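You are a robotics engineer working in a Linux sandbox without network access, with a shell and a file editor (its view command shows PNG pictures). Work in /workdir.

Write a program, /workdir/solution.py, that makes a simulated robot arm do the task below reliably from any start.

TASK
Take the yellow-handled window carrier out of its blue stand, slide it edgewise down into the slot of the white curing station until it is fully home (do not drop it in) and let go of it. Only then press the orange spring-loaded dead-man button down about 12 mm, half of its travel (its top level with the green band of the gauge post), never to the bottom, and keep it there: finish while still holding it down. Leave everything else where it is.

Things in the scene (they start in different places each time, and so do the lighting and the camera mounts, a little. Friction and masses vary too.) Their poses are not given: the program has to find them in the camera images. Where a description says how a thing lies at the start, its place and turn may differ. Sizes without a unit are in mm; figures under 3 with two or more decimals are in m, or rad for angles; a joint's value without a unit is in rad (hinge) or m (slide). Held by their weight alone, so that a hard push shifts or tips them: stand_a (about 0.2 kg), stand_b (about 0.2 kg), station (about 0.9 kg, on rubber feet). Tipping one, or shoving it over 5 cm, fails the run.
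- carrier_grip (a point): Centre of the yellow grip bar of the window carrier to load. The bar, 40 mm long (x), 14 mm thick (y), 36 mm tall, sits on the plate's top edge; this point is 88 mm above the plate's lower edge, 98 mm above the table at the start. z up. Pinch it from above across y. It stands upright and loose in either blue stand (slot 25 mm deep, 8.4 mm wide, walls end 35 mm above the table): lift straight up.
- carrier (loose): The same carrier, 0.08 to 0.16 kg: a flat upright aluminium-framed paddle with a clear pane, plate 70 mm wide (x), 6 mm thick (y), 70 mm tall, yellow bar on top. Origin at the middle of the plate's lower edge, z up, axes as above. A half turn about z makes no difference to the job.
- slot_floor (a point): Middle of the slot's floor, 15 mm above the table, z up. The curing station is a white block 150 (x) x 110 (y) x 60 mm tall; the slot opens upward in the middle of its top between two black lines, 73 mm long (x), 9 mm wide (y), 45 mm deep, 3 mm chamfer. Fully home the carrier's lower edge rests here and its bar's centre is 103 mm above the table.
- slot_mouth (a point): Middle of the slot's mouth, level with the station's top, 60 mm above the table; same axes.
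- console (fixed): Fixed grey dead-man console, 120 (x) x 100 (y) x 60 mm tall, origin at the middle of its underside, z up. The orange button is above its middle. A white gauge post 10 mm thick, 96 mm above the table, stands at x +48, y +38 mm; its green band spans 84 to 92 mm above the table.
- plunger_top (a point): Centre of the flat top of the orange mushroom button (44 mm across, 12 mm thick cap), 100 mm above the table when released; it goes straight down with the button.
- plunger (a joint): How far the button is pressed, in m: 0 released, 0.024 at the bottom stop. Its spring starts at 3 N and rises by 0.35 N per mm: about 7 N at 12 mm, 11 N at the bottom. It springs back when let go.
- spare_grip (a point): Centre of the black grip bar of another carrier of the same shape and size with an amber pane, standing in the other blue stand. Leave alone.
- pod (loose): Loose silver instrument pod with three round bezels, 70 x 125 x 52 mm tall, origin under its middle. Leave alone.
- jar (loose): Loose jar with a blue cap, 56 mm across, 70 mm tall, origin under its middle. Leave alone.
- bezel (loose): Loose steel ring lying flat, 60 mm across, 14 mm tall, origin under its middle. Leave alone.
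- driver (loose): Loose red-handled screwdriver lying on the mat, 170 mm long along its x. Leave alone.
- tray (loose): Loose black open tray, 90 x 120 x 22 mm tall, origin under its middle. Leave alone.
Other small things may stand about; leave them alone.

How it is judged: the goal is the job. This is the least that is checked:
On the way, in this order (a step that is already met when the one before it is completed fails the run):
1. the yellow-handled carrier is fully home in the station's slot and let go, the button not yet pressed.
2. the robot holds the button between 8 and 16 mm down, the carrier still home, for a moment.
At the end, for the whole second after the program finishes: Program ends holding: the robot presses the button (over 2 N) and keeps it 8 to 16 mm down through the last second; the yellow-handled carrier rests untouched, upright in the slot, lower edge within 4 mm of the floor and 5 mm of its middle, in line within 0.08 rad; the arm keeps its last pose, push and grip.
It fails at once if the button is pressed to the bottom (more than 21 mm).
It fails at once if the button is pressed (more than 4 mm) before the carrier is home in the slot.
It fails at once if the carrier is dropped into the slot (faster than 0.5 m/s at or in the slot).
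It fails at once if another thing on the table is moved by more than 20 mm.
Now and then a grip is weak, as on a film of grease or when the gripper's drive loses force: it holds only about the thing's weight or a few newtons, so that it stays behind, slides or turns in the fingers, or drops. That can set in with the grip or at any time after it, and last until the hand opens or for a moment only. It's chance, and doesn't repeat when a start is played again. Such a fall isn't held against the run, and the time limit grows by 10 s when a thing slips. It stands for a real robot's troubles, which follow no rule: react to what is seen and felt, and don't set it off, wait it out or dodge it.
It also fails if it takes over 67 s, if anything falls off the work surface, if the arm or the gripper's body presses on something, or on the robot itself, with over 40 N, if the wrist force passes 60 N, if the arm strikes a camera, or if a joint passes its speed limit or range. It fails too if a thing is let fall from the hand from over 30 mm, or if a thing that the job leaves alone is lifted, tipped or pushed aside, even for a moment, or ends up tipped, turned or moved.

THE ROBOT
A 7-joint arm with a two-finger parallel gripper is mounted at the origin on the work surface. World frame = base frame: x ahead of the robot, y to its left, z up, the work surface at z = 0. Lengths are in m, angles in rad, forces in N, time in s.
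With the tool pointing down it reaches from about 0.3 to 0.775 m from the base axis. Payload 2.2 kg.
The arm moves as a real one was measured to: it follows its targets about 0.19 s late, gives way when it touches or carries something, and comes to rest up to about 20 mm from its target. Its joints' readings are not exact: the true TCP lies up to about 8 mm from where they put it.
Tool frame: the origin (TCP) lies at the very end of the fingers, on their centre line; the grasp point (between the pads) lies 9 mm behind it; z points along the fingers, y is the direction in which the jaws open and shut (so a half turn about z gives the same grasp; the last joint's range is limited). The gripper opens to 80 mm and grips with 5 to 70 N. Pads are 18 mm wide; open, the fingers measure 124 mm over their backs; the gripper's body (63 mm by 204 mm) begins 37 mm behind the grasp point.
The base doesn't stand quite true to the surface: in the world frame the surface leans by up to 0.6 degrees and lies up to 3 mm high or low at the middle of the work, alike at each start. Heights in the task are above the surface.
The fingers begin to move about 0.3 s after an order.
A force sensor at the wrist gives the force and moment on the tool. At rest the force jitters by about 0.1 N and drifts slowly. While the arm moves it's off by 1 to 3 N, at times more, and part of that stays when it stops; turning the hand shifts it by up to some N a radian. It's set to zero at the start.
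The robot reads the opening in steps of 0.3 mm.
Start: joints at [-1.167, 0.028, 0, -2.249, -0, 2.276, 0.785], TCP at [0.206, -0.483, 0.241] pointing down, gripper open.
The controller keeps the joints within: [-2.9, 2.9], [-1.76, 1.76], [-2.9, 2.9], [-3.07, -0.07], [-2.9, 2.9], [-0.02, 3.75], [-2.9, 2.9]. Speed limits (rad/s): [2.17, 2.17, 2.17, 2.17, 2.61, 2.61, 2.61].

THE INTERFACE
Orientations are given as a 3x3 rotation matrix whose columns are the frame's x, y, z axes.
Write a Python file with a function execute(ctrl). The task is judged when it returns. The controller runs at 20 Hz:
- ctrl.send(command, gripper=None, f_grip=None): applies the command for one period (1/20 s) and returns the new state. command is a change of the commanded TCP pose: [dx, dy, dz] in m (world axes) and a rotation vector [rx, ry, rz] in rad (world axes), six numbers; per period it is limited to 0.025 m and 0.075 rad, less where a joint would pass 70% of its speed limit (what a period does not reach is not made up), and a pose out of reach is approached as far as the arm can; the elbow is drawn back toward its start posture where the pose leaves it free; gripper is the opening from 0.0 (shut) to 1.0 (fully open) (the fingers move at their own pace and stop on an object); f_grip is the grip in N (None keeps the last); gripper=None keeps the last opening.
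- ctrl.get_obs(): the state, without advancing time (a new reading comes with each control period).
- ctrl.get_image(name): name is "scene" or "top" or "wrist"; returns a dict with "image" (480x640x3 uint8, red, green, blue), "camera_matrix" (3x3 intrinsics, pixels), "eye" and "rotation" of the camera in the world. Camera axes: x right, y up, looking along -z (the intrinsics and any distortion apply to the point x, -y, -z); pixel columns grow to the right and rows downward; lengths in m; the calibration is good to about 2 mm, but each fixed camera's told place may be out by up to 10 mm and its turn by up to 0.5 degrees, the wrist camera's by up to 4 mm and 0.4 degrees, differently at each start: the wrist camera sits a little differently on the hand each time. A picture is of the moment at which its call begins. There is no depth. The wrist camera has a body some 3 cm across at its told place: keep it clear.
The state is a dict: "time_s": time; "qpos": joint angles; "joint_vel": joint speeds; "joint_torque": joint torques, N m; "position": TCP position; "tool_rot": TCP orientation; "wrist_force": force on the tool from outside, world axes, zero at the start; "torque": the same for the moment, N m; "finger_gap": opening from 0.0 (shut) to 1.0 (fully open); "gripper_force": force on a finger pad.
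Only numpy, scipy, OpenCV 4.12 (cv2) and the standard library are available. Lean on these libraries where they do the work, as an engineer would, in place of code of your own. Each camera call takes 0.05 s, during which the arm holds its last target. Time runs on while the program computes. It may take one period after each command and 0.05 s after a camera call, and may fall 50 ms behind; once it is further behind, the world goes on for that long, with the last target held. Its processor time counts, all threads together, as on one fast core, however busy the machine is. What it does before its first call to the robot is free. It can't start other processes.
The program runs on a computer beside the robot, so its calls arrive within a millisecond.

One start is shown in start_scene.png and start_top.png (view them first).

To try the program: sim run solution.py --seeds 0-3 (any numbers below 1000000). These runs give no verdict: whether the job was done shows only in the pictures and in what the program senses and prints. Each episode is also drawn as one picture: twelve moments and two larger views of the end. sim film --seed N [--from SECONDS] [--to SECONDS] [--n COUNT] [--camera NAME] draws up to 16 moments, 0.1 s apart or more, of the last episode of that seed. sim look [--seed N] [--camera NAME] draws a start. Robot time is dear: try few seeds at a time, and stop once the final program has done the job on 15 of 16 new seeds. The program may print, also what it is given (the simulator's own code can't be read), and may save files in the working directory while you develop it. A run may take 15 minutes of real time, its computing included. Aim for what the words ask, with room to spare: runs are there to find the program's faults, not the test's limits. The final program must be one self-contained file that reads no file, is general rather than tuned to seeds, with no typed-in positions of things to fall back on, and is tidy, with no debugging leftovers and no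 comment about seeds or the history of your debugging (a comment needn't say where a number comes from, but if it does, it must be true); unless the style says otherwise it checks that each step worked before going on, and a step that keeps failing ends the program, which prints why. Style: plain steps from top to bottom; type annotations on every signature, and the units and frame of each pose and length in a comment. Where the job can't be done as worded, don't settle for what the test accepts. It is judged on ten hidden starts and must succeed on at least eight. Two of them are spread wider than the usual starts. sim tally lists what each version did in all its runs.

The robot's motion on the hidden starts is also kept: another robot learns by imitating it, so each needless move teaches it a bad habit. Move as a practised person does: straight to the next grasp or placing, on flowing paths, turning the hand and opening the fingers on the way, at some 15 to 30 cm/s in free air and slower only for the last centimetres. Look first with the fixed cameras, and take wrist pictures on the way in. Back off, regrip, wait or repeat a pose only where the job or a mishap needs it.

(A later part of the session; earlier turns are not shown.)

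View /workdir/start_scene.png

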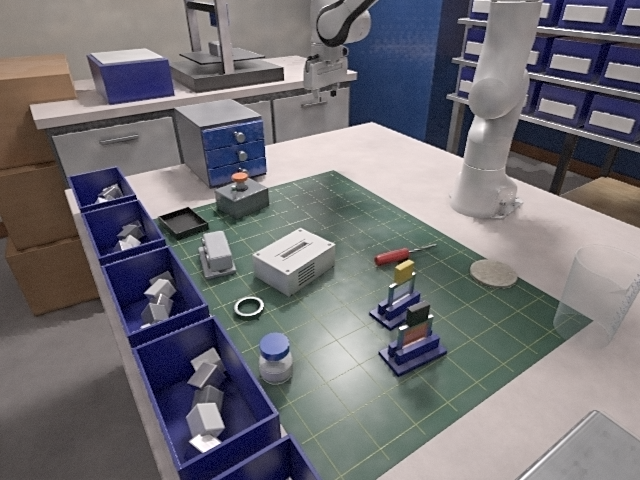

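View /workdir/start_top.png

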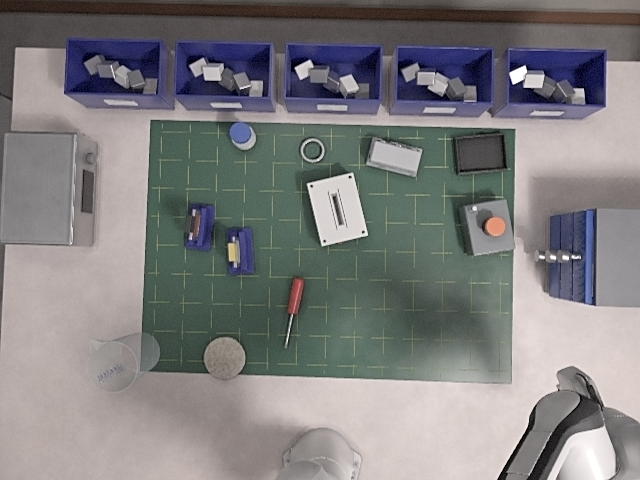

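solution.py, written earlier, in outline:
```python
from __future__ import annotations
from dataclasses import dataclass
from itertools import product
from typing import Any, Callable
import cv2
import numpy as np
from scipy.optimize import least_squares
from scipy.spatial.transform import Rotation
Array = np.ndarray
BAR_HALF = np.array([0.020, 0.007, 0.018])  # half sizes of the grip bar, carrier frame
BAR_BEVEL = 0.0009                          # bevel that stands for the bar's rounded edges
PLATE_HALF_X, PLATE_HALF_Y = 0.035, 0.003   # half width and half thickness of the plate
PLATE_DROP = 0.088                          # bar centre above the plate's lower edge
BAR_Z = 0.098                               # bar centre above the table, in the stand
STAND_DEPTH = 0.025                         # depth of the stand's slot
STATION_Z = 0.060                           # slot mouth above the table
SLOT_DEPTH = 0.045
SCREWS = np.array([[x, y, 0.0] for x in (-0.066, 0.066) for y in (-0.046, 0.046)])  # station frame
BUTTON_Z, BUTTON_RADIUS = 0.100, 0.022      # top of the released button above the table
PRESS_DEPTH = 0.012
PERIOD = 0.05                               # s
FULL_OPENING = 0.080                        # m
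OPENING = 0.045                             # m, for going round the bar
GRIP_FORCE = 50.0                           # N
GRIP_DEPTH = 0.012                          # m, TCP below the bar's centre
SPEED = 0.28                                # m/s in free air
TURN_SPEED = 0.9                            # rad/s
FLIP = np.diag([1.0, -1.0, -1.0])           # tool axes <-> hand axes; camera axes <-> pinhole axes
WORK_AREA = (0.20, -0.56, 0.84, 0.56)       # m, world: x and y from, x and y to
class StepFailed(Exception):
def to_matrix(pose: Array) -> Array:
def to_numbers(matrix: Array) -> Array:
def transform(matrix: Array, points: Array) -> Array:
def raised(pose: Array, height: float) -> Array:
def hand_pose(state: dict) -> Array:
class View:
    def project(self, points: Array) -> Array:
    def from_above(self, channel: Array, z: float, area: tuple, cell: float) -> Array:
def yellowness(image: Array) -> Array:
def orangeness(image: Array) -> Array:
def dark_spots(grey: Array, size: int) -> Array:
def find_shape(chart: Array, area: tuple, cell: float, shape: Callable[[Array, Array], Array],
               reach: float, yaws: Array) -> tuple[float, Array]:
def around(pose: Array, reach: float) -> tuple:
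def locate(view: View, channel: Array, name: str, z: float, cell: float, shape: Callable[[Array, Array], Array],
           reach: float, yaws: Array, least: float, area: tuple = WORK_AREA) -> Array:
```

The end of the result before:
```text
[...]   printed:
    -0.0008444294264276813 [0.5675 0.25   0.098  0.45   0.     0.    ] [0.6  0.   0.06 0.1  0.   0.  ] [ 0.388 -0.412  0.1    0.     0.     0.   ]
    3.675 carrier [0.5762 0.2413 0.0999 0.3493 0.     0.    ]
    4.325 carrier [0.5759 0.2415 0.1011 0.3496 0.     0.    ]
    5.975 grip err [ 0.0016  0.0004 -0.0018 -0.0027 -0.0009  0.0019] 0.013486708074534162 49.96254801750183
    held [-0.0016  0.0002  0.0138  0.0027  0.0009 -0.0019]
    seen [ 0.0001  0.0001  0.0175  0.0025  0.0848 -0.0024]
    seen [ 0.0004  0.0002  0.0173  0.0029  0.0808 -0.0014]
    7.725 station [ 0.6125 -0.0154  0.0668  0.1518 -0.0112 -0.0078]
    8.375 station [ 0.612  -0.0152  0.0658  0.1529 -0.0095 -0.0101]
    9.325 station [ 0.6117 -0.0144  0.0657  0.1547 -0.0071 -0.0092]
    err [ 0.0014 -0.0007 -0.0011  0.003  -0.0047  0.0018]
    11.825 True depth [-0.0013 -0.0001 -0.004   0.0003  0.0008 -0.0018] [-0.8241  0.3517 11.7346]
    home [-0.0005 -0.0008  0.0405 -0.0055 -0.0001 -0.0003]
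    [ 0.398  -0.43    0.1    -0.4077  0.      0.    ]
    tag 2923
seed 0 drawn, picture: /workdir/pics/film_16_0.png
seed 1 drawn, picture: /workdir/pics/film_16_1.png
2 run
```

View /workdir/pics/film_16_1.png

```bash
cd /workdir; cat > show.py <<'E'
import pickle,sys,cv2,numpy as np
np.set_printoptions(precision=1,suppress=True,linewidth=200)
log,ims=pickle.load(open(f'd/run_{sys.argv[1]}.pkl','rb'))
from solution import *
a=[]
for v in ims[2:]:
    i=v['image'][:,:,::-1].copy(); cv2.putText(i,'%.2f'%v['obs']['time_s'],(5,25),0,0.9,(0,0,255),2); a.append(i)
while len(a)%4: a.append(a[0]*0)
M=np.vstack([np.hstack(a[i:i+4]) for i in range(0,len(a),4)])
cv2.imwrite('m.png',cv2.resize(M,None,fx=.75,fy=.75,interpolation=cv2.INTER_AREA))
if len(sys.argv)>2:
  t0,t1,s=float(sys.argv[2]),float(sys.argv[3]),int(sys.argv[4])
  f=lambda x:' '.join('%6.1f'%i for i in x)
  for T,E,C,o,g in log[::s]:
    if t0<=o['time_s']<=t1:
        p=to_numbers(hand_pose(o)); print('%5.2f'%o['time_s'],f(p[:3]*1000),'|',f((p-E)*1000),'|',f((C-p)[:3]*1000),'|',f(o['wrist_force']),'| %.1f %.0f'%(o['finger_gap']*80,o['gripper_force']))
E
python3 show.py 5275 0 20 2
```

View /workdir/m.png

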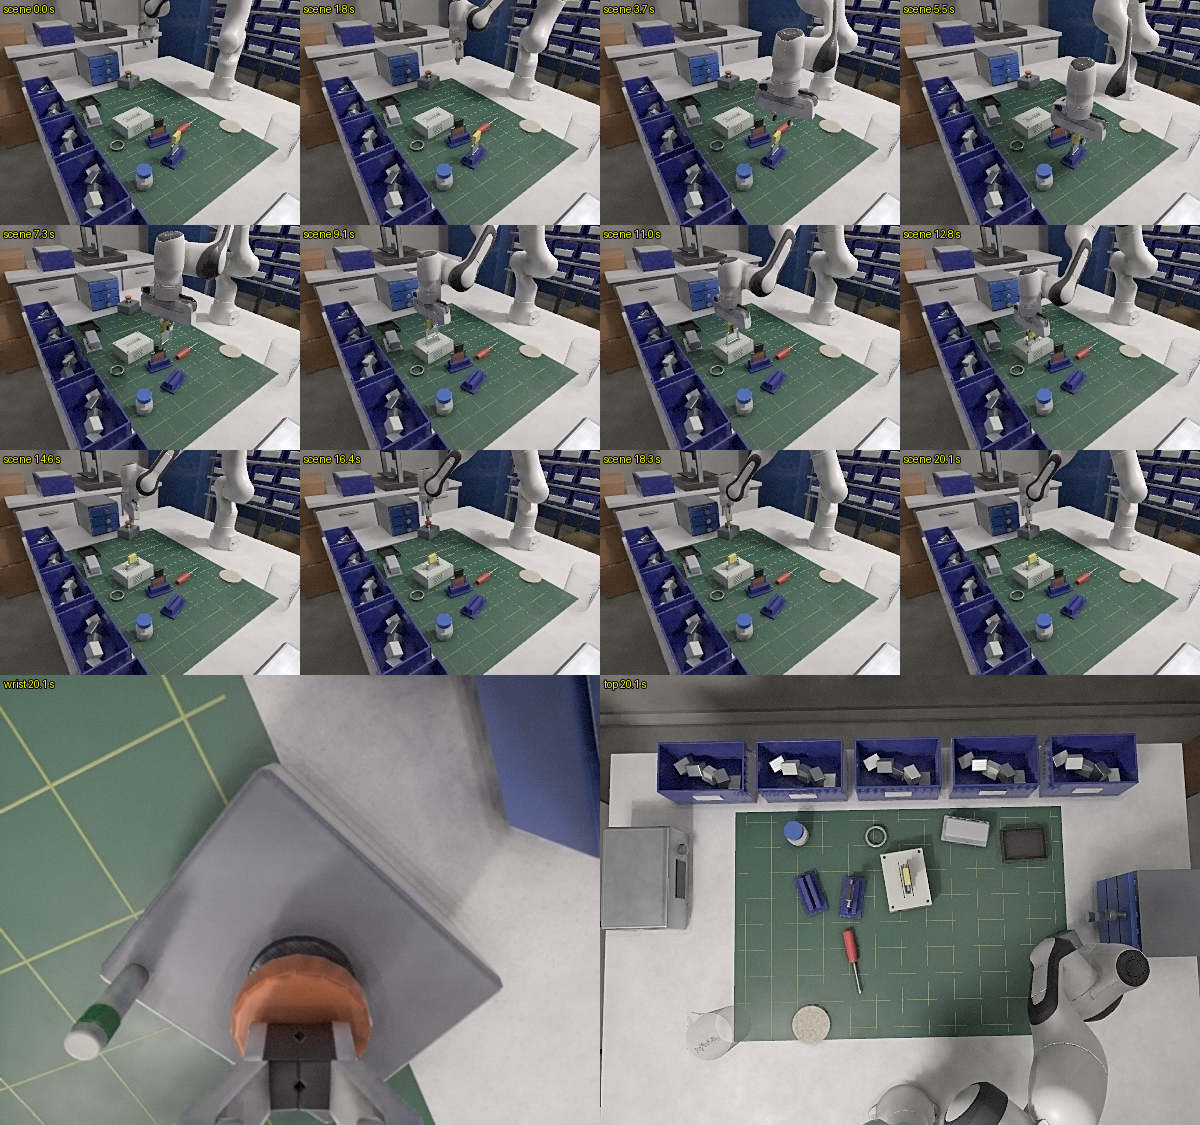

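```text
 0.22  206.2 -482.6  238.9 |   -0.0   -0.0    0.0    0.0   -0.0   -0.0 |    0.0    0.0    0.0 |   -0.0    0.0   -0.0 | 79.9 0
 0.32  206.2 -482.6  238.9 |   -0.0   -0.0    0.0   -0.0   -0.0    0.0 |    0.4    0.6   -0.1 |   -0.0   -0.1    0.0 | 79.9 0
 0.42  206.2 -482.6  238.9 |   -0.2   -0.3    0.0   -0.4    0.0    0.0 |    3.0    5.1   -0.6 |   -0.1   -0.1   -0.0 | 79.9 0
 0.52  206.4 -482.5  238.8 |   -0.9   -1.7    0.2   -2.2    0.1   -0.0 |   10.1   17.4   -1.9 |   -0.3   -0.3    0.1 | 79.9 0
 0.62  209.0 -479.9  237.4 |   -0.9   -3.5   -0.8   -2.1    3.5    0.1 |   19.2   36.6   -2.0 |   -1.3   -1.0    0.3 | 74.0 0
 0.72  217.0 -469.9  233.3 |    2.0   -2.3   -3.9    7.0   13.9    0.3 |   22.5   51.8    4.2 |   -1.6   -1.6   -0.4 | 64.5 0
 0.82  230.5 -452.4  229.8 |    7.3    1.4   -5.9   22.5   17.9    0.2 |   17.9   58.1    9.3 |   -1.5   -0.9   -0.1 | 54.6 0
 0.92  245.6 -429.9  229.5 |   11.5    5.3   -4.1   24.9   10.1   -1.9 |   11.4   60.1    5.9 |   -0.1   -1.0   -1.2 | 46.7 0
 1.02  257.7 -403.5  230.7 |   10.7    9.8   -0.5   21.5    7.3   -3.5 |   13.7   55.6   -2.6 |    0.5    0.2    0.1 | 45.1 0
 1.12  268.2 -376.9  230.3 |    7.4   12.8    1.7   23.8    6.1   -1.1 |   22.0   49.8   -8.0 |   -1.6    0.9    0.3 | 45.1 0
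 1.22  280.9 -353.0  226.9 |    5.9   12.6    1.0   22.7   -1.9   -0.7 |   25.2   51.2   -7.0 |   -0.6    0.2   -0.4 | 45.1 0
 1.32  296.0 -328.3  221.7 |    6.7   13.0   -1.5   17.9   -0.7   -3.1 |   22.7   51.2   -1.3 |   -2.0    0.0   -0.8 | 45.1 0
 1.42  311.8 -302.3  217.7 |    8.2   14.8   -2.9   19.5    8.2   -1.1 |   18.8   45.2    2.3 |   -1.1    0.4   -1.3 | 45.1 0
 1.52  326.7 -279.1  216.4 |    8.9   13.8   -1.5   22.0    3.2    1.8 |   16.4   45.9   -0.8 |   -0.4    0.8   -0.2 | 45.1 0
 1.62  338.9 -257.1  215.4 |    6.9   11.7    0.1   17.5   -4.8   -0.9 |   20.3   51.7   -5.3 |   -1.4    0.0    0.7 | 45.1 0
 1.72  350.5 -231.7  212.7 |    4.4   13.0    0.1   15.0   -0.2   -3.1 |   27.4   48.5   -5.4 |   -1.5    0.8   -0.3 | 45.1 0
 1.82  365.2 -205.6  210.3 |    5.0   15.1    0.3   19.1   -1.8   -1.8 |   26.3   41.8   -5.4 |   -1.5    0.5   -1.1 | 45.1 0
 1.92  379.8 -182.0  209.6 |    5.5   14.6    2.3   19.5  -12.2   -3.6 |   24.5   42.2  -11.3 |   -0.3    0.1    0.6 | 45.1 0
 2.02  390.2 -159.1  207.0 |    1.8   13.5    2.2   15.5  -11.0   -6.6 |   33.7   44.5  -13.3 |   -1.7   -0.2    0.3 | 45.1 0
 2.12  400.9 -135.9  202.3 |   -1.6   12.8    0.2   16.0   -7.2   -6.6 |   45.8   45.3   -8.8 |   -3.2   -0.4    0.1 | 45.1 0
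 2.22  417.4 -111.7  199.2 |    0.7   12.9   -0.2   14.9  -10.0    0.4 |   42.9   44.9   -8.2 |   -3.1   -0.9   -0.3 | 45.1 0
 2.32  435.4  -86.7  197.7 |    4.6   13.8    0.9   12.4   -8.2    6.0 |   34.8   41.5  -12.2 |   -1.9    0.8    1.1 | 45.1 0
 2.42  450.4  -63.6  194.7 |    5.5   13.0    0.6   15.0   -5.8    2.4 |   33.5   42.8  -12.9 |   -1.5    0.1    0.2 | 45.1 0
 2.52  462.6  -41.2  190.2 |    3.5   11.3   -1.2   15.6   -0.9   -1.7 |   40.3   46.9   -8.6 |   -2.9   -0.7   -0.6 | 45.1 0
 2.62  476.3  -17.7  187.2 |    3.2   10.7   -1.7   14.3    0.6    0.0 |   43.5   48.4   -7.2 |   -2.8   -0.6   -0.7 | 45.1 0
 2.72  493.2    6.5  186.3 |    5.9   11.0    0.1   16.7   -6.6    1.6 |   38.0   48.0  -12.0 |   -2.1    0.7   -0.9 | 45.1 0
 2.82  509.4   31.5  184.4 |    8.0   11.9    0.9   17.9  -13.4    4.3 |   32.0   45.3  -15.1 |   -2.0   -0.1    0.4 | 45.1 0
 2.92  522.7   56.4  179.6 |    7.4   13.1   -1.3   17.1  -11.8    9.9 |   31.0   37.8  -10.0 |   -1.7   -0.1   -0.2 | 45.1 0
 3.02  533.9   78.9  174.6 |    5.5   13.5   -3.9   18.4   -3.5    9.7 |   30.5   26.6   -1.9 |   -3.3   -1.2    0.1 | 45.1 0
 3.12  545.8   96.8  172.6 |    6.2   12.2   -3.8   16.4   -0.0    7.3 |   21.5   14.9    0.2 |   -2.2    0.5   -0.7 | 45.1 0
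 3.27  559.4  112.0  171.8 |    8.1    7.6   -2.4    7.3   -1.5   10.8 |    1.9    2.4   -1.5 |   -2.0    0.2    0.4 | 45.1 0
 3.37  561.2  115.0  170.0 |    5.8    3.6   -3.3    2.3    2.3    8.3 |   -0.4    1.2    0.7 |   -2.6   -0.8   -0.1 | 45.1 0
 3.47  560.5  115.7  168.6 |    3.3    0.9   -3.6    0.9    4.2    3.2 |    1.0    3.0   -2.8 |   -3.2   -0.5   -0.1 | 45.1 0
 3.57  560.0  116.6  167.6 |    2.9    0.5   -1.4    2.3    4.0   -0.6 |   -3.0    2.2  -16.3 |   -3.0   -0.8    0.2 | 45.1 0
 3.67  558.6  117.5  164.1 |    2.6    0.7    1.0    3.6    8.2   -5.9 |   -5.9    1.6  -29.4 |   -2.8   -0.6    0.8 | 45.1 0
 3.77  556.0  118.0  154.5 |    1.8    0.6   -0.4    1.0   11.8   -7.6 |   -4.5    2.0  -27.2 |   -2.6   -0.9    1.0 | 45.1 0
 3.92  552.1  118.6  134.2 |    0.5    0.4   -8.6    1.6    7.5   -1.8 |   -1.0    1.6    3.4 |   -3.0   -0.5   -1.6 | 45.1 0
 4.02  550.0  118.9  127.8 |   -0.5    0.2  -10.0    3.0   12.6   -3.8 |    3.5    1.2   14.3 |   -3.3   -0.1   -1.5 | 45.1 0
 4.12  551.0  119.1  129.5 |    1.0    0.2   -4.7    3.2    8.1   -4.7 |    0.2    0.9   -0.7 |   -2.4   -0.8    0.0 | 45.1 0
 4.22  552.5  119.1  131.2 |    2.7    0.2    1.1    2.5    0.4   -4.6 |   -4.2    0.8  -22.5 |   -1.9   -0.3    0.7 | 45.1 0
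 4.32  551.5  118.5  126.5 |    1.7   -0.4    3.2    1.3   -2.3   -5.2 |   -3.1    1.7  -35.4 |   -2.6   -0.5    1.0 | 45.1 0
 4.42  548.7  118.2  114.0 |   -1.1   -0.6   -0.2   -1.0   -0.6   -2.9 |    3.7    2.6  -30.0 |   -3.7   -0.3    0.5 | 45.1 0
 4.52  547.3  118.4   98.3 |   -2.6   -0.3   -6.2   -3.2    3.2    0.2 |    7.3    1.9  -10.2 |   -2.8   -0.6   -1.0 | 45.1 0
 4.62  546.4  118.1   86.6 |   -3.6   -0.5   -9.9   -3.9    6.9   -0.7 |   10.0    2.6    9.1 |   -3.4   -0.9   -1.6 | 45.1 0
 4.72  547.5  118.1   84.3 |   -2.4   -0.5   -7.2   -4.6    5.9   -2.4 |    9.2    3.1   11.9 |   -3.7   -1.1   -0.7 | 45.1 0
 4.82  551.6  119.3   87.5 |    1.6    0.7   -1.6   -3.6   -2.9   -0.3 |   -0.3    0.4    2.1 |   -2.5   -0.6    0.1 | 45.1 0
 4.92  552.9  119.9   88.5 |    2.9    1.3    0.1   -2.4   -6.2   -0.8 |   -4.5   -1.7   -0.1 |   -2.6   -0.3   -0.4 | 45.1 0
 5.02  552.3  119.0   87.7 |    2.3    0.4   -0.6   -2.6   -5.9   -3.9 |   -2.4    0.3    3.6 |   -3.0   -0.7   -0.5 | 45.1 0
 5.12  552.2  118.3   87.4 |    2.2   -0.3   -1.1   -5.9   -5.2   -4.4 |   -3.1    2.3    4.9 |   -3.0   -0.9   -0.2 | 38.8 0
 5.22  552.0  118.8   87.3 |    2.0    0.3   -1.3   -7.8   -3.2   -2.1 |   -3.8    0.9    5.5 |   -2.9   -1.0   -0.0 | 29.3 0
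 5.32  551.8  119.5   87.1 |    1.8    1.0   -1.6   -3.6   -2.2   -1.4 |   -3.9   -1.3    6.4 |   -2.8   -0.6   -0.3 | 19.4 0
 5.42  551.7  119.4   87.0 |    1.8    0.8   -1.8   -2.7   -2.0   -2.0 |   -4.5   -1.1    7.6 |   -3.0   -0.3   -0.9 | 13.5 50
 5.52  551.8  119.1   87.0 |    1.8    0.6   -1.8   -4.4   -1.0   -1.0 |   -5.4   -0.7    8.1 |   -2.9   -0.7   -0.7 | 13.5 50
 5.67  551.8  118.9   87.0 |    1.8    0.3   -1.8   -0.9   -0.2   -0.1 |   -6.2   -0.4    9.9 |   -2.8   -0.6   -0.8 | 13.5 50
 5.77  551.7  118.8   87.1 |    1.7    0.3   -2.2   -1.4   -0.5   -0.9 |   -6.7   -0.4   18.1 |   -2.8   -0.8   -1.8 | 13.5 50
 5.87  551.7  119.2   88.5 |    1.7    0.6   -3.3   -2.9   -1.3    1.0 |   -7.0   -1.2   35.5 |   -2.9   -0.9   -2.4 | 13.5 50
 5.97  553.1  119.8   95.1 |    3.1    1.2   -3.5   -0.8   -6.0    6.6 |  -11.2   -3.2   54.3 |   -2.1   -0.7   -2.3 | 13.5 50
 6.07  552.8  118.7  109.8 |    2.8    0.1   -0.9   -0.2   -2.9    3.0 |  -12.6   -1.2   63.0 |   -2.6   -0.1   -2.9 | 13.5 50
 6.17  551.3  117.4  133.0 |    1.3   -1.1    5.9   -2.5    1.0   -3.3 |   -8.8    2.5   56.0 |   -3.3   -1.3   -1.8 | 13.5 50
 6.32  551.8  119.3  171.4 |    1.8    0.7   17.1   -0.6  -13.9    4.3 |  -11.5   -3.2   29.0 |   -3.1   -1.0    0.6 | 13.5 50
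 6.42  548.3  119.1  187.9 |   -1.7    1.0   14.3    1.0  -10.2    0.5 |   -5.6  -11.4   26.7 |   -3.7    0.2   -0.9 | 13.5 50
 6.52  544.3  115.0  198.3 |   -5.6   -0.7    7.2   -0.1    2.4   -8.1 |    6.3  -21.0   28.5 |   -4.5   -0.3   -2.1 | 13.5 50
 6.62  547.5  106.8  208.4 |   -2.1   -2.0    4.7    0.4   -3.8   -2.0 |   -1.0  -37.5   18.1 |   -3.1    0.9   -1.3 | 13.5 50
 6.72  551.3   91.2  216.0 |    2.1   -4.4    5.1    2.7  -11.1    2.4 |  -14.1  -52.8    4.2 |   -1.9    0.6   -0.0 | 13.5 50
 6.82  550.4   65.9  217.8 |    2.0  -10.2    3.8    1.2    0.4   -7.0 |  -13.3  -53.0    1.0 |   -2.5    0.0   -1.0 | 13.5 50
 6.92  548.3   35.7  215.0 |    0.9  -16.0    0.2   -2.5   10.5   -8.3 |  -11.6  -44.8    7.3 |   -3.5   -0.5   -0.9 | 13.5 50
 7.02  545.4    6.4  212.7 |   -1.0  -18.2   -2.0   -2.4   19.1   -4.6 |   -7.2  -40.7   13.2 |   -3.1   -1.4   -1.9 | 13.5 50
 7.12  544.1  -19.8  214.1 |   -1.2  -16.4   -0.3   -1.7   15.4   -4.6 |   -6.3  -41.4    9.7 |   -3.2   -0.3   -1.3 | 13.5 50
 7.27  542.7  -54.9  217.8 |   -1.1  -12.8    3.8   -2.9    4.7   -3.2 |   -7.0  -32.5   -2.1 |   -3.1   -0.3   -0.9 | 13.5 50
 7.37  539.6  -75.3  217.2 |   -3.4  -11.1    3.8   -0.9    6.7   -1.2 |   -1.5  -20.5   -9.0 |   -2.4   -1.0   -1.1 | 13.5 50
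 7.47  536.6  -92.0  214.6 |   -5.6  -11.1    3.7   -1.0    6.4    0.2 |    6.8    0.9  -20.2 |   -3.6   -1.8   -1.0 | 13.5 50
 7.57  537.5  -99.2  208.3 |   -4.1   -8.1    3.1   -2.8   -3.2    0.9 |    5.1   10.8  -30.6 |   -2.9   -2.1   -0.6 | 13.5 50
 7.67  538.9  -97.2  195.9 |   -2.3   -1.2   -0.6    0.2   -3.8    0.9 |    1.1    1.7  -27.1 |   -3.0   -0.4   -1.4 | 13.5 50
 7.82  538.3  -95.3  173.4 |   -2.3    3.1   -8.8    5.2    8.5   -0.9 |    4.1   -6.5    3.3 |   -2.8   -0.2   -2.8 | 13.5 50
 7.92  539.4  -97.3  166.0 |   -1.1    1.2   -9.6    2.7    7.5   -1.1 |    2.4   -0.3   14.1 |   -2.6   -0.0   -2.9 | 13.5 50
 8.02  540.4  -98.7  166.7 |    0.1   -0.5   -4.6   -0.5    2.3   -0.3 |   -0.3    3.6    2.8 |   -2.7   -1.2   -1.4 | 13.5 50
 8.12  540.8  -98.7  167.7 |    0.5   -0.6    0.5   -0.1    0.4    0.3 |   -1.0    2.9  -12.9 |   -2.4   -0.5   -1.1 | 13.5 50
 8.22  539.9  -98.6  164.8 |   -0.3   -0.7    2.6    0.4   -0.8    0.6 |    0.9    2.9  -19.6 |   -3.1   -0.5   -0.3 | 13.5 50
 8.32  538.8  -98.4  157.0 |   -1.4   -0.5    0.3    0.1   -3.1    0.6 |    3.7    2.9  -11.9 |   -3.2   -0.9   -1.1 | 13.5 50
 8.42  537.9  -97.9  148.0 |   -2.3   -0.1   -4.1    0.6    1.5   -0.2 |    6.0    2.1    4.1 |   -3.2   -0.7   -2.0 | 13.5 50
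 8.52  537.1  -97.4  143.3 |   -3.0    0.4   -5.9    1.2    6.2   -0.7 |    8.8    0.8   13.7 |   -3.0   -0.4   -2.8 | 13.5 50
 8.62  538.7  -97.6  144.5 |   -1.4    0.3   -3.5    1.3    1.7   -0.1 |    6.7    1.0   10.2 |   -3.0   -1.2   -2.0 | 13.5 50
 8.77  541.6  -98.1  147.0 |    1.5   -0.2   -0.6    1.3   -4.6    0.6 |   -1.3    2.5    4.2 |   -2.4   -0.6   -1.4 | 13.5 50
 8.87  541.6  -98.0  147.0 |    1.5   -0.2   -0.6    1.4   -4.6    0.6 |   -0.3    2.3    6.2 |   -2.9   -0.6   -1.9 | 13.5 50
 8.97  541.6  -98.0  147.0 |    1.5   -0.2   -0.8    1.4   -4.5    0.6 |   -0.9    2.3    6.6 |   -3.0   -0.7   -1.6 | 13.5 50
 9.07  541.6  -98.0  147.0 |    1.5   -0.1   -0.8    1.5   -4.5    0.7 |   -1.5    2.2    7.0 |   -2.9   -0.8   -1.6 | 13.5 50
 9.17  541.7  -97.9  147.0 |    1.6   -0.0   -0.9    1.7   -4.5    0.7 |   -2.2    2.1    7.3 |   -3.0   -0.7   -1.7 | 13.5 50
 9.27  541.7  -97.9  147.0 |    1.6   -0.0   -0.9    1.7   -4.5    0.7 |   -2.8    2.0    7.7 |   -2.9   -0.7   -1.7 | 13.5 50
 9.37  541.7  -97.9  147.0 |    1.6   -0.0   -0.9    1.7   -4.5    0.7 |   -3.4    2.1    6.9 |   -2.8   -0.7   -1.6 | 13.5 50
 9.47  541.7  -97.9  147.0 |    1.6   -0.0   -0.9    1.7   -4.5    0.7 |   -4.0    2.1    5.8 |   -2.9   -0.7   -1.6 | 13.5 50
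 9.57  541.6  -97.9  146.9 |    1.5   -0.1   -0.5    1.5   -4.5    0.9 |   -4.6    2.2    2.9 |   -2.9   -0.7   -1.6 | 13.5 50
 9.67  541.4  -98.0  146.7 |    1.3   -0.1    0.6    1.3   -3.9    1.0 |   -4.8    2.3   -0.8 |   -2.9   -1.0   -1.3 | 13.5 50
 9.77  540.1  -97.8  145.7 |    0.0    0.1    2.1    1.1   -1.3    0.9 |   -2.5    2.0   -3.8 |   -3.0   -0.7   -1.4 | 13.5 50
 9.87  538.5  -97.5  143.8 |   -1.6    0.4    3.5    1.1    3.0    0.6 |    1.6    1.1   -5.9 |   -3.1   -0.7   -1.4 | 13.5 50
 9.97  537.6  -97.3  141.2 |   -2.6    0.6    4.7    1.2    7.7    0.1 |    4.1    0.5   -7.2 |   -3.6   -0.8   -1.6 | 13.5 50
10.07  537.9  -97.4  137.7 |   -2.3    0.5    5.3    1.2    7.2    0.0 |    4.7    0.4   -7.8 |   -2.9   -0.4   -1.6 | 13.5 50
10.17  539.0  -97.7  133.7 |   -1.3    0.2    5.3    1.1    2.9    0.2 |    2.4    1.0   -7.8 |   -2.8   -0.3   -1.5 | 13.5 50
10.27  538.7  -97.7  128.9 |   -1.5    0.2    4.6    1.0    4.6   -0.2 |    3.5    1.0   -7.0 |   -3.2   -0.9   -1.8 | 13.5 50
10.37  538.5  -97.7  124.5 |   -1.7    0.3    4.2    1.1    6.0   -0.4 |    5.5    0.6   -6.6 |   -3.1   -0.9   -1.7 | 13.5 50
10.47  539.3  -97.8  120.5 |   -1.0    0.2    4.2    1.3    2.7   -0.2 |    3.4    0.8   -6.6 |   -3.8    0.1   -1.3 | 13.5 50
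10.57  539.2  -97.7  116.2 |   -1.2    0.3    3.9    1.5    3.8   -0.4 |    5.0    0.2   -6.3 |   -3.1   -0.8   -1.5 | 13.5 50
10.67  539.3  -97.9  112.2 |   -1.1    0.2    4.0    1.4    3.1   -0.5 |    5.1    0.5   -6.3 |   -3.5   -0.6   -0.9 | 13.5 50
10.77  539.2  -98.0  108.2 |   -1.2    0.1    3.9    1.2    3.2   -0.5 |    5.8    0.6   -6.3 |   -4.2   -0.5   -1.1 | 13.5 50
10.87  539.2  -98.0  104.1 |   -1.2    0.2    3.8    1.3    2.8   -0.5 |    6.3    0.5   -6.2 |   -4.4   -0.5   -1.2 | 13.5 50
10.97  539.2  -97.9  100.0 |   -1.2    0.3    3.8    1.5    2.4   -0.5 |    6.8    0.1   -6.1 |   -3.9   -0.1   -1.5 | 13.5 50
11.07  539.2  -97.9   95.9 |   -1.3    0.3    3.7    1.6    1.9   -0.5 |    7.5   -0.1   -6.0 |   -4.0   -0.3   -1.5 | 13.5 50
11.17  539.1  -98.0   91.9 |   -1.4    0.2    3.6    1.4    1.4   -0.6 |    8.3    0.1   -5.9 |   -4.6   -0.2   -1.6 | 13.5 50
11.32  539.6  -98.1   91.1 |   -0.9    0.1    8.6    1.2   -0.9   -0.1 |    7.2    0.4   -7.0 |   -6.5   -0.0    5.8 | 13.5 50
11.42  539.6  -98.2   91.1 |   -0.9    0.1   11.3    1.1   -0.9    0.1 |    8.0    0.3   -7.0 |   -6.5   -0.1    6.1 | 13.5 50
11.52  539.6  -98.2   91.1 |   -0.9    0.1   12.7    1.1   -0.9    0.1 |    8.4    0.2   -7.0 |   -6.5    0.1    6.2 | 13.5 50
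11.62  540.1  -98.2   90.9 |   -0.5    0.0   13.0    1.1   -2.9    0.4 |    8.3    0.3   -6.8 |   -3.3   -0.7    0.3 | 15.8 0
11.72  540.8  -98.4   88.9 |    0.3   -0.2   11.1    1.0   -6.1    0.6 |    5.9    0.9   -4.8 |   -2.7   -0.9    0.1 | 24.3 0
11.82  540.5  -98.5   86.3 |   -0.1   -0.2    8.5    0.9   -2.7    0.2 |    7.1    1.0   -2.3 |   -2.9   -0.8   -0.3 | 34.2 0
11.92  540.5  -98.4   84.9 |   -0.0   -0.2    6.4    0.9   -0.7    0.1 |    7.0    0.7    0.8 |   -2.5   -0.7   -0.3 | 42.8 0
12.02  541.1  -98.4   84.8 |    0.6   -0.1    3.6    0.7   -1.1    0.3 |    5.5    0.6    5.7 |   -2.8   -0.8   -0.5 | 44.7 0
12.12  542.0  -98.7   85.4 |    1.5   -0.3    0.9    0.3   -2.5    0.5 |    3.3    1.1   16.1 |   -2.8   -0.6   -0.1 | 45.1 0
12.22  543.9  -99.1   87.3 |    3.5   -0.7   -2.5   -0.2   -6.8    1.0 |   -1.6    2.5   35.5 |   -3.0   -0.8   -0.9 | 45.1 0
12.32  546.1  -99.5   94.3 |    5.8   -1.1   -4.4   -0.3  -14.0    2.1 |   -9.1    4.0   53.8 |   -2.6   -0.4   -1.8 | 45.1 0
12.42  545.6  -99.1  109.9 |    5.4   -0.8   -1.6   -0.5   -5.7    2.4 |  -10.2    3.7   55.3 |   -3.6    0.2   -1.6 | 45.1 0
12.57  545.8  -98.7  145.3 |    5.8   -0.5   12.6   -0.7   -7.7    4.9 |  -10.9    2.7   13.4 |   -2.8    0.6    1.0 | 45.1 0
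12.67  546.6  -98.6  161.9 |    6.7   -0.5   18.1   -0.8  -21.2    7.3 |  -19.4   -1.3  -17.5 |   -2.4   -1.0    2.6 | 45.1 0
12.77  541.2  -98.4  160.9 |    2.0    1.3    9.8   -2.0  -12.2    6.5 |  -16.3  -18.8  -12.1 |   -2.9    0.1    1.0 | 45.1 0
12.87  533.4 -102.3  152.3 |   -3.6    3.2   -2.4   -9.5    6.6    4.2 |   -9.9  -45.6   12.3 |   -3.7    1.1   -1.5 | 42.8 0
12.97  529.3 -117.9  150.7 |   -3.0   -0.1   -5.2   -9.3    9.0    2.0 |  -19.2  -60.6   17.2 |   -2.2    1.5   -0.2 | 34.2 0
13.07  523.9 -147.5  154.7 |   -1.2  -10.7   -1.4   -1.9    0.3   -2.0 |  -29.5  -49.0    6.4 |   -2.1    0.8   -0.1 | 24.3 0
13.17  513.7 -181.6  157.8 |   -2.6  -21.5    1.9   -6.2   -5.5   -7.3 |  -28.6  -26.6   -1.8 |   -2.9   -2.1    1.3 | 14.5 0
13.27  500.7 -207.2  155.9 |   -5.8  -21.5    0.4  -10.7   -1.0   -8.1 |  -21.2  -24.2    2.0 |   -3.6   -1.6   -0.4 | 4.6 0
13.37  490.0 -224.0  153.4 |   -6.5  -11.8   -1.9   -2.0    4.0   -3.3 |  -18.6  -47.1    9.7 |   -3.0    0.3   -1.4 | 0.7 0
13.47  481.3 -245.0  154.5 |   -5.2   -6.2   -0.7    3.8   -0.1   -2.6 |  -22.2  -59.4    6.9 |   -2.9    1.3    0.0 | 0.3 0
13.57  469.1 -275.2  158.1 |   -7.8  -10.9    3.0   -2.5   -5.6   -5.7 |  -12.6  -37.1   -2.0 |   -3.0   -0.3   -0.1 | 0.3 0
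13.67  455.7 -303.2  160.4 |  -12.9  -17.1    5.4   -7.6   -2.3   -3.5 |   10.0   -0.1   -9.2 |   -4.0   -3.0    0.7 | 0.3 0
13.82  451.5 -316.0  156.6 |   -9.3   -9.2    1.6   -3.8    1.9    0.0 |   15.3   10.7   -2.5 |   -4.2   -2.6   -0.1 | 0.3 0
13.92  457.1 -310.3  153.2 |   -1.3    2.6   -1.4   10.6    5.2    2.5 |    1.6   -9.2   -1.3 |   -2.8   -0.4   -0.6 | 0.3 0
14.02  459.7 -309.1  151.8 |    2.1    6.1   -0.4   14.9    5.8    3.1 |   -6.2  -16.9  -14.5 |   -2.2    0.4    0.3 | 0.3 0
14.12  455.7 -314.3  148.7 |   -1.5    1.7    2.3    2.2    9.8    4.1 |    3.1   -6.4  -31.1 |   -2.8   -0.5    1.1 | 0.3 0
14.22  452.4 -320.5  140.1 |   -4.4   -4.0    2.2   -9.7    8.9    2.0 |   12.8    7.0  -34.3 |   -3.5   -1.7    0.9 | 0.3 0
14.32  454.3 -320.9  125.4 |   -2.2   -3.9   -3.1   -4.2    4.4   -1.9 |    8.2    9.1  -16.6 |   -3.3   -1.6    0.4 | 0.3 0
14.42  456.8 -314.6  111.0 |    0.5    2.9  -10.2    5.2   11.7    2.0 |    1.4   -7.2   10.7 |   -2.1    0.0   -1.8 | 0.3 0
14.52  456.7 -312.6  106.4 |    0.6    5.3  -10.5    6.5   16.9    4.9 |    2.3  -15.8   21.1 |   -3.3    1.2   -1.1 | 0.3 0
14.62  457.9 -319.1  111.5 |    1.9   -1.1   -3.5   -2.2    3.9    1.3 |   -0.2   -0.4    8.3 |   -2.7   -1.1   -0.1 | 0.3 0
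14.72  457.8 -324.5  116.5 |    1.8   -6.5    2.0   -9.7   -5.8   -1.0 |   -1.3   15.0    1.4 |   -3.4   -1.6    0.7 | 0.3 0
14.82  458.2 -322.8  116.2 |    2.2   -4.7    1.8   -6.4   -5.3    0.5 |   -1.8   12.4    0.7 |   -3.3   -1.0    0.4 | 0.3 0
14.92  459.7 -317.3  114.6 |    3.7    0.8    0.3    2.0   -2.3    4.6 |   -6.7   -1.1    0.3 |   -2.4   -0.4   -0.5 | 0.3 0
15.02  459.2 -315.7  113.6 |    3.2    2.3    0.1    3.5    0.0    6.1 |   -7.5   -5.3   -0.7 |   -2.8   -0.2   -0.4 | 0.3 0
15.12  457.0 -317.8  113.2 |    1.0    0.2    1.1   -1.9    1.3    6.5 |   -3.0    0.6   -2.2 |   -3.0   -0.5    0.2 | 0.3 0
15.22  455.1 -319.6  112.7 |   -0.9   -1.6    2.4   -6.1    1.7    6.3 |    1.3    5.5   -3.7 |   -3.1   -1.2    0.1 | 0.3 0
15.32  455.1 -318.7  111.9 |   -0.9   -0.7    3.6   -1.9    0.8    4.5 |    1.1    3.6   -4.9 |   -3.0   -1.0   -0.0 | 0.3 0
15.42  456.0 -316.7  110.7 |    0.0    1.3    4.4    3.1   -0.0    4.2 |   -1.2   -1.5   -5.7 |   -3.0   -0.5    0.1 | 0.3 0
15.52  456.0 -316.4  109.0 |    0.0    1.6    4.8    3.7    0.4    4.2 |   -1.4   -2.8   -6.1 |   -3.2   -0.7    0.0 | 0.3 0
15.62  455.5 -317.4  107.0 |   -0.5    0.6    4.8    3.2    0.1    2.7 |    0.2   -0.5   -6.0 |   -2.2   -0.8    0.2 | 0.3 0
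15.72  455.1 -318.2  104.8 |   -0.9   -0.2    4.6    3.4   -0.0    1.1 |    1.4    1.4   -5.8 |   -2.5   -0.6    0.2 | 0.3 0
15.82  455.0 -318.2  102.9 |   -1.0   -0.2    4.7    3.9    0.2    0.5 |    1.8    0.7   -5.9 |   -3.9   -0.3    2.6 | 0.3 1
15.92  455.1 -318.2  102.6 |   -0.9   -0.2    6.4    4.0    0.1    0.4 |    2.0    0.9   -7.7 |   -4.5    0.0    2.9 | 0.3 2
16.02  455.1 -318.2  102.4 |   -0.9   -0.2    8.2    4.1    0.1    0.5 |    2.4    0.9   -9.5 |   -4.6   -0.0    3.1 | 0.3 2
16.12  455.1 -318.1  101.5 |   -0.9   -0.1    9.3    4.6   -0.0    0.5 |    2.7    1.0  -10.6 |   -4.7    0.1    3.6 | 0.3 2
16.22  455.1 -318.1  100.1 |   -0.9   -0.1    9.9    4.8   -0.1    0.2 |    3.1    1.0  -11.1 |   -4.8   -0.0    4.0 | 0.3 2
16.32  455.1 -318.1   98.5 |   -0.9   -0.1   10.3    3.4   -0.3   -0.1 |    3.4    1.0  -11.5 |   -5.1    0.1    4.7 | 0.3 2
16.42  455.1 -318.1   97.0 |   -0.9   -0.1   10.8    2.4   -0.5   -0.4 |    3.7    1.0  -12.1 |   -5.4   -0.2    5.0 | 0.3 3
16.52  455.1 -318.1   95.7 |   -0.9   -0.1   11.5    2.3   -0.6   -0.5 |    4.0    1.0  -12.7 |   -5.2    0.3    5.5 | 0.3 3
16.62  455.2 -318.1   94.5 |   -0.8   -0.1   12.3    1.6   -0.9   -0.5 |    4.3    1.0  -13.5 |   -5.3    0.1    5.8 | 0.3 3
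16.72  455.2 -318.0   93.2 |   -0.8   -0.0   13.0    0.9   -1.0   -0.7 |    4.6    1.0  -14.3 |   -5.5    0.4    6.2 | 0.3 3
16.82  455.2 -318.0   92.0 |   -0.8   -0.0   13.8    0.9   -1.2   -0.9 |    5.0    1.0  -15.0 |   -5.4    0.1    6.7 | 0.3 3
16.92  455.2 -318.0   90.7 |   -0.8    0.0   14.5    0.7   -1.5   -0.9 |    5.3    0.9  -15.7 |   -5.4   -0.1    7.1 | 0.3 4
17.02  455.2 -318.0   89.4 |   -0.8    0.0   15.2    0.3   -1.7   -0.9 |    5.6    0.9  -16.5 |   -5.5   -0.2    7.8 | 0.3 4
17.12  455.2 -317.9   88.2 |   -0.8    0.1   16.0    0.3   -1.9   -1.2 |    6.0    0.8  -16.2 |   -5.5   -0.1    8.4 | 0.3 4
17.22  455.2 -317.9   87.0 |   -0.8    0.1   16.5    0.4   -2.1   -1.3 |    6.3    0.7  -15.1 |   -5.5   -0.3    8.3 | 0.3 4
17.32  455.2 -317.9   86.5 |   -0.8    0.1   17.0    0.2   -2.1   -1.1 |    6.6    0.7  -14.6 |   -5.5   -0.4    8.4 | 0.3 4
17.42  455.2 -317.9   86.5 |   -0.8    0.1   17.5    0.0   -2.1   -1.0 |    6.9    0.7  -14.6 |   -5.9   -0.3    8.4 | 0.3 4
17.52  455.2 -317.9   86.5 |   -0.8    0.1   17.6   -0.0   -2.0   -1.2 |    7.2    0.6  -14.6 |   -6.1   -0.3    8.5 | 0.3 4
17.62  455.2 -317.9   86.5 |   -0.8    0.1   17.6   -0.1   -2.1   -1.1 |    7.5    0.6  -14.6 |   -6.2   -0.2    8.3 | 0.3 4
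```

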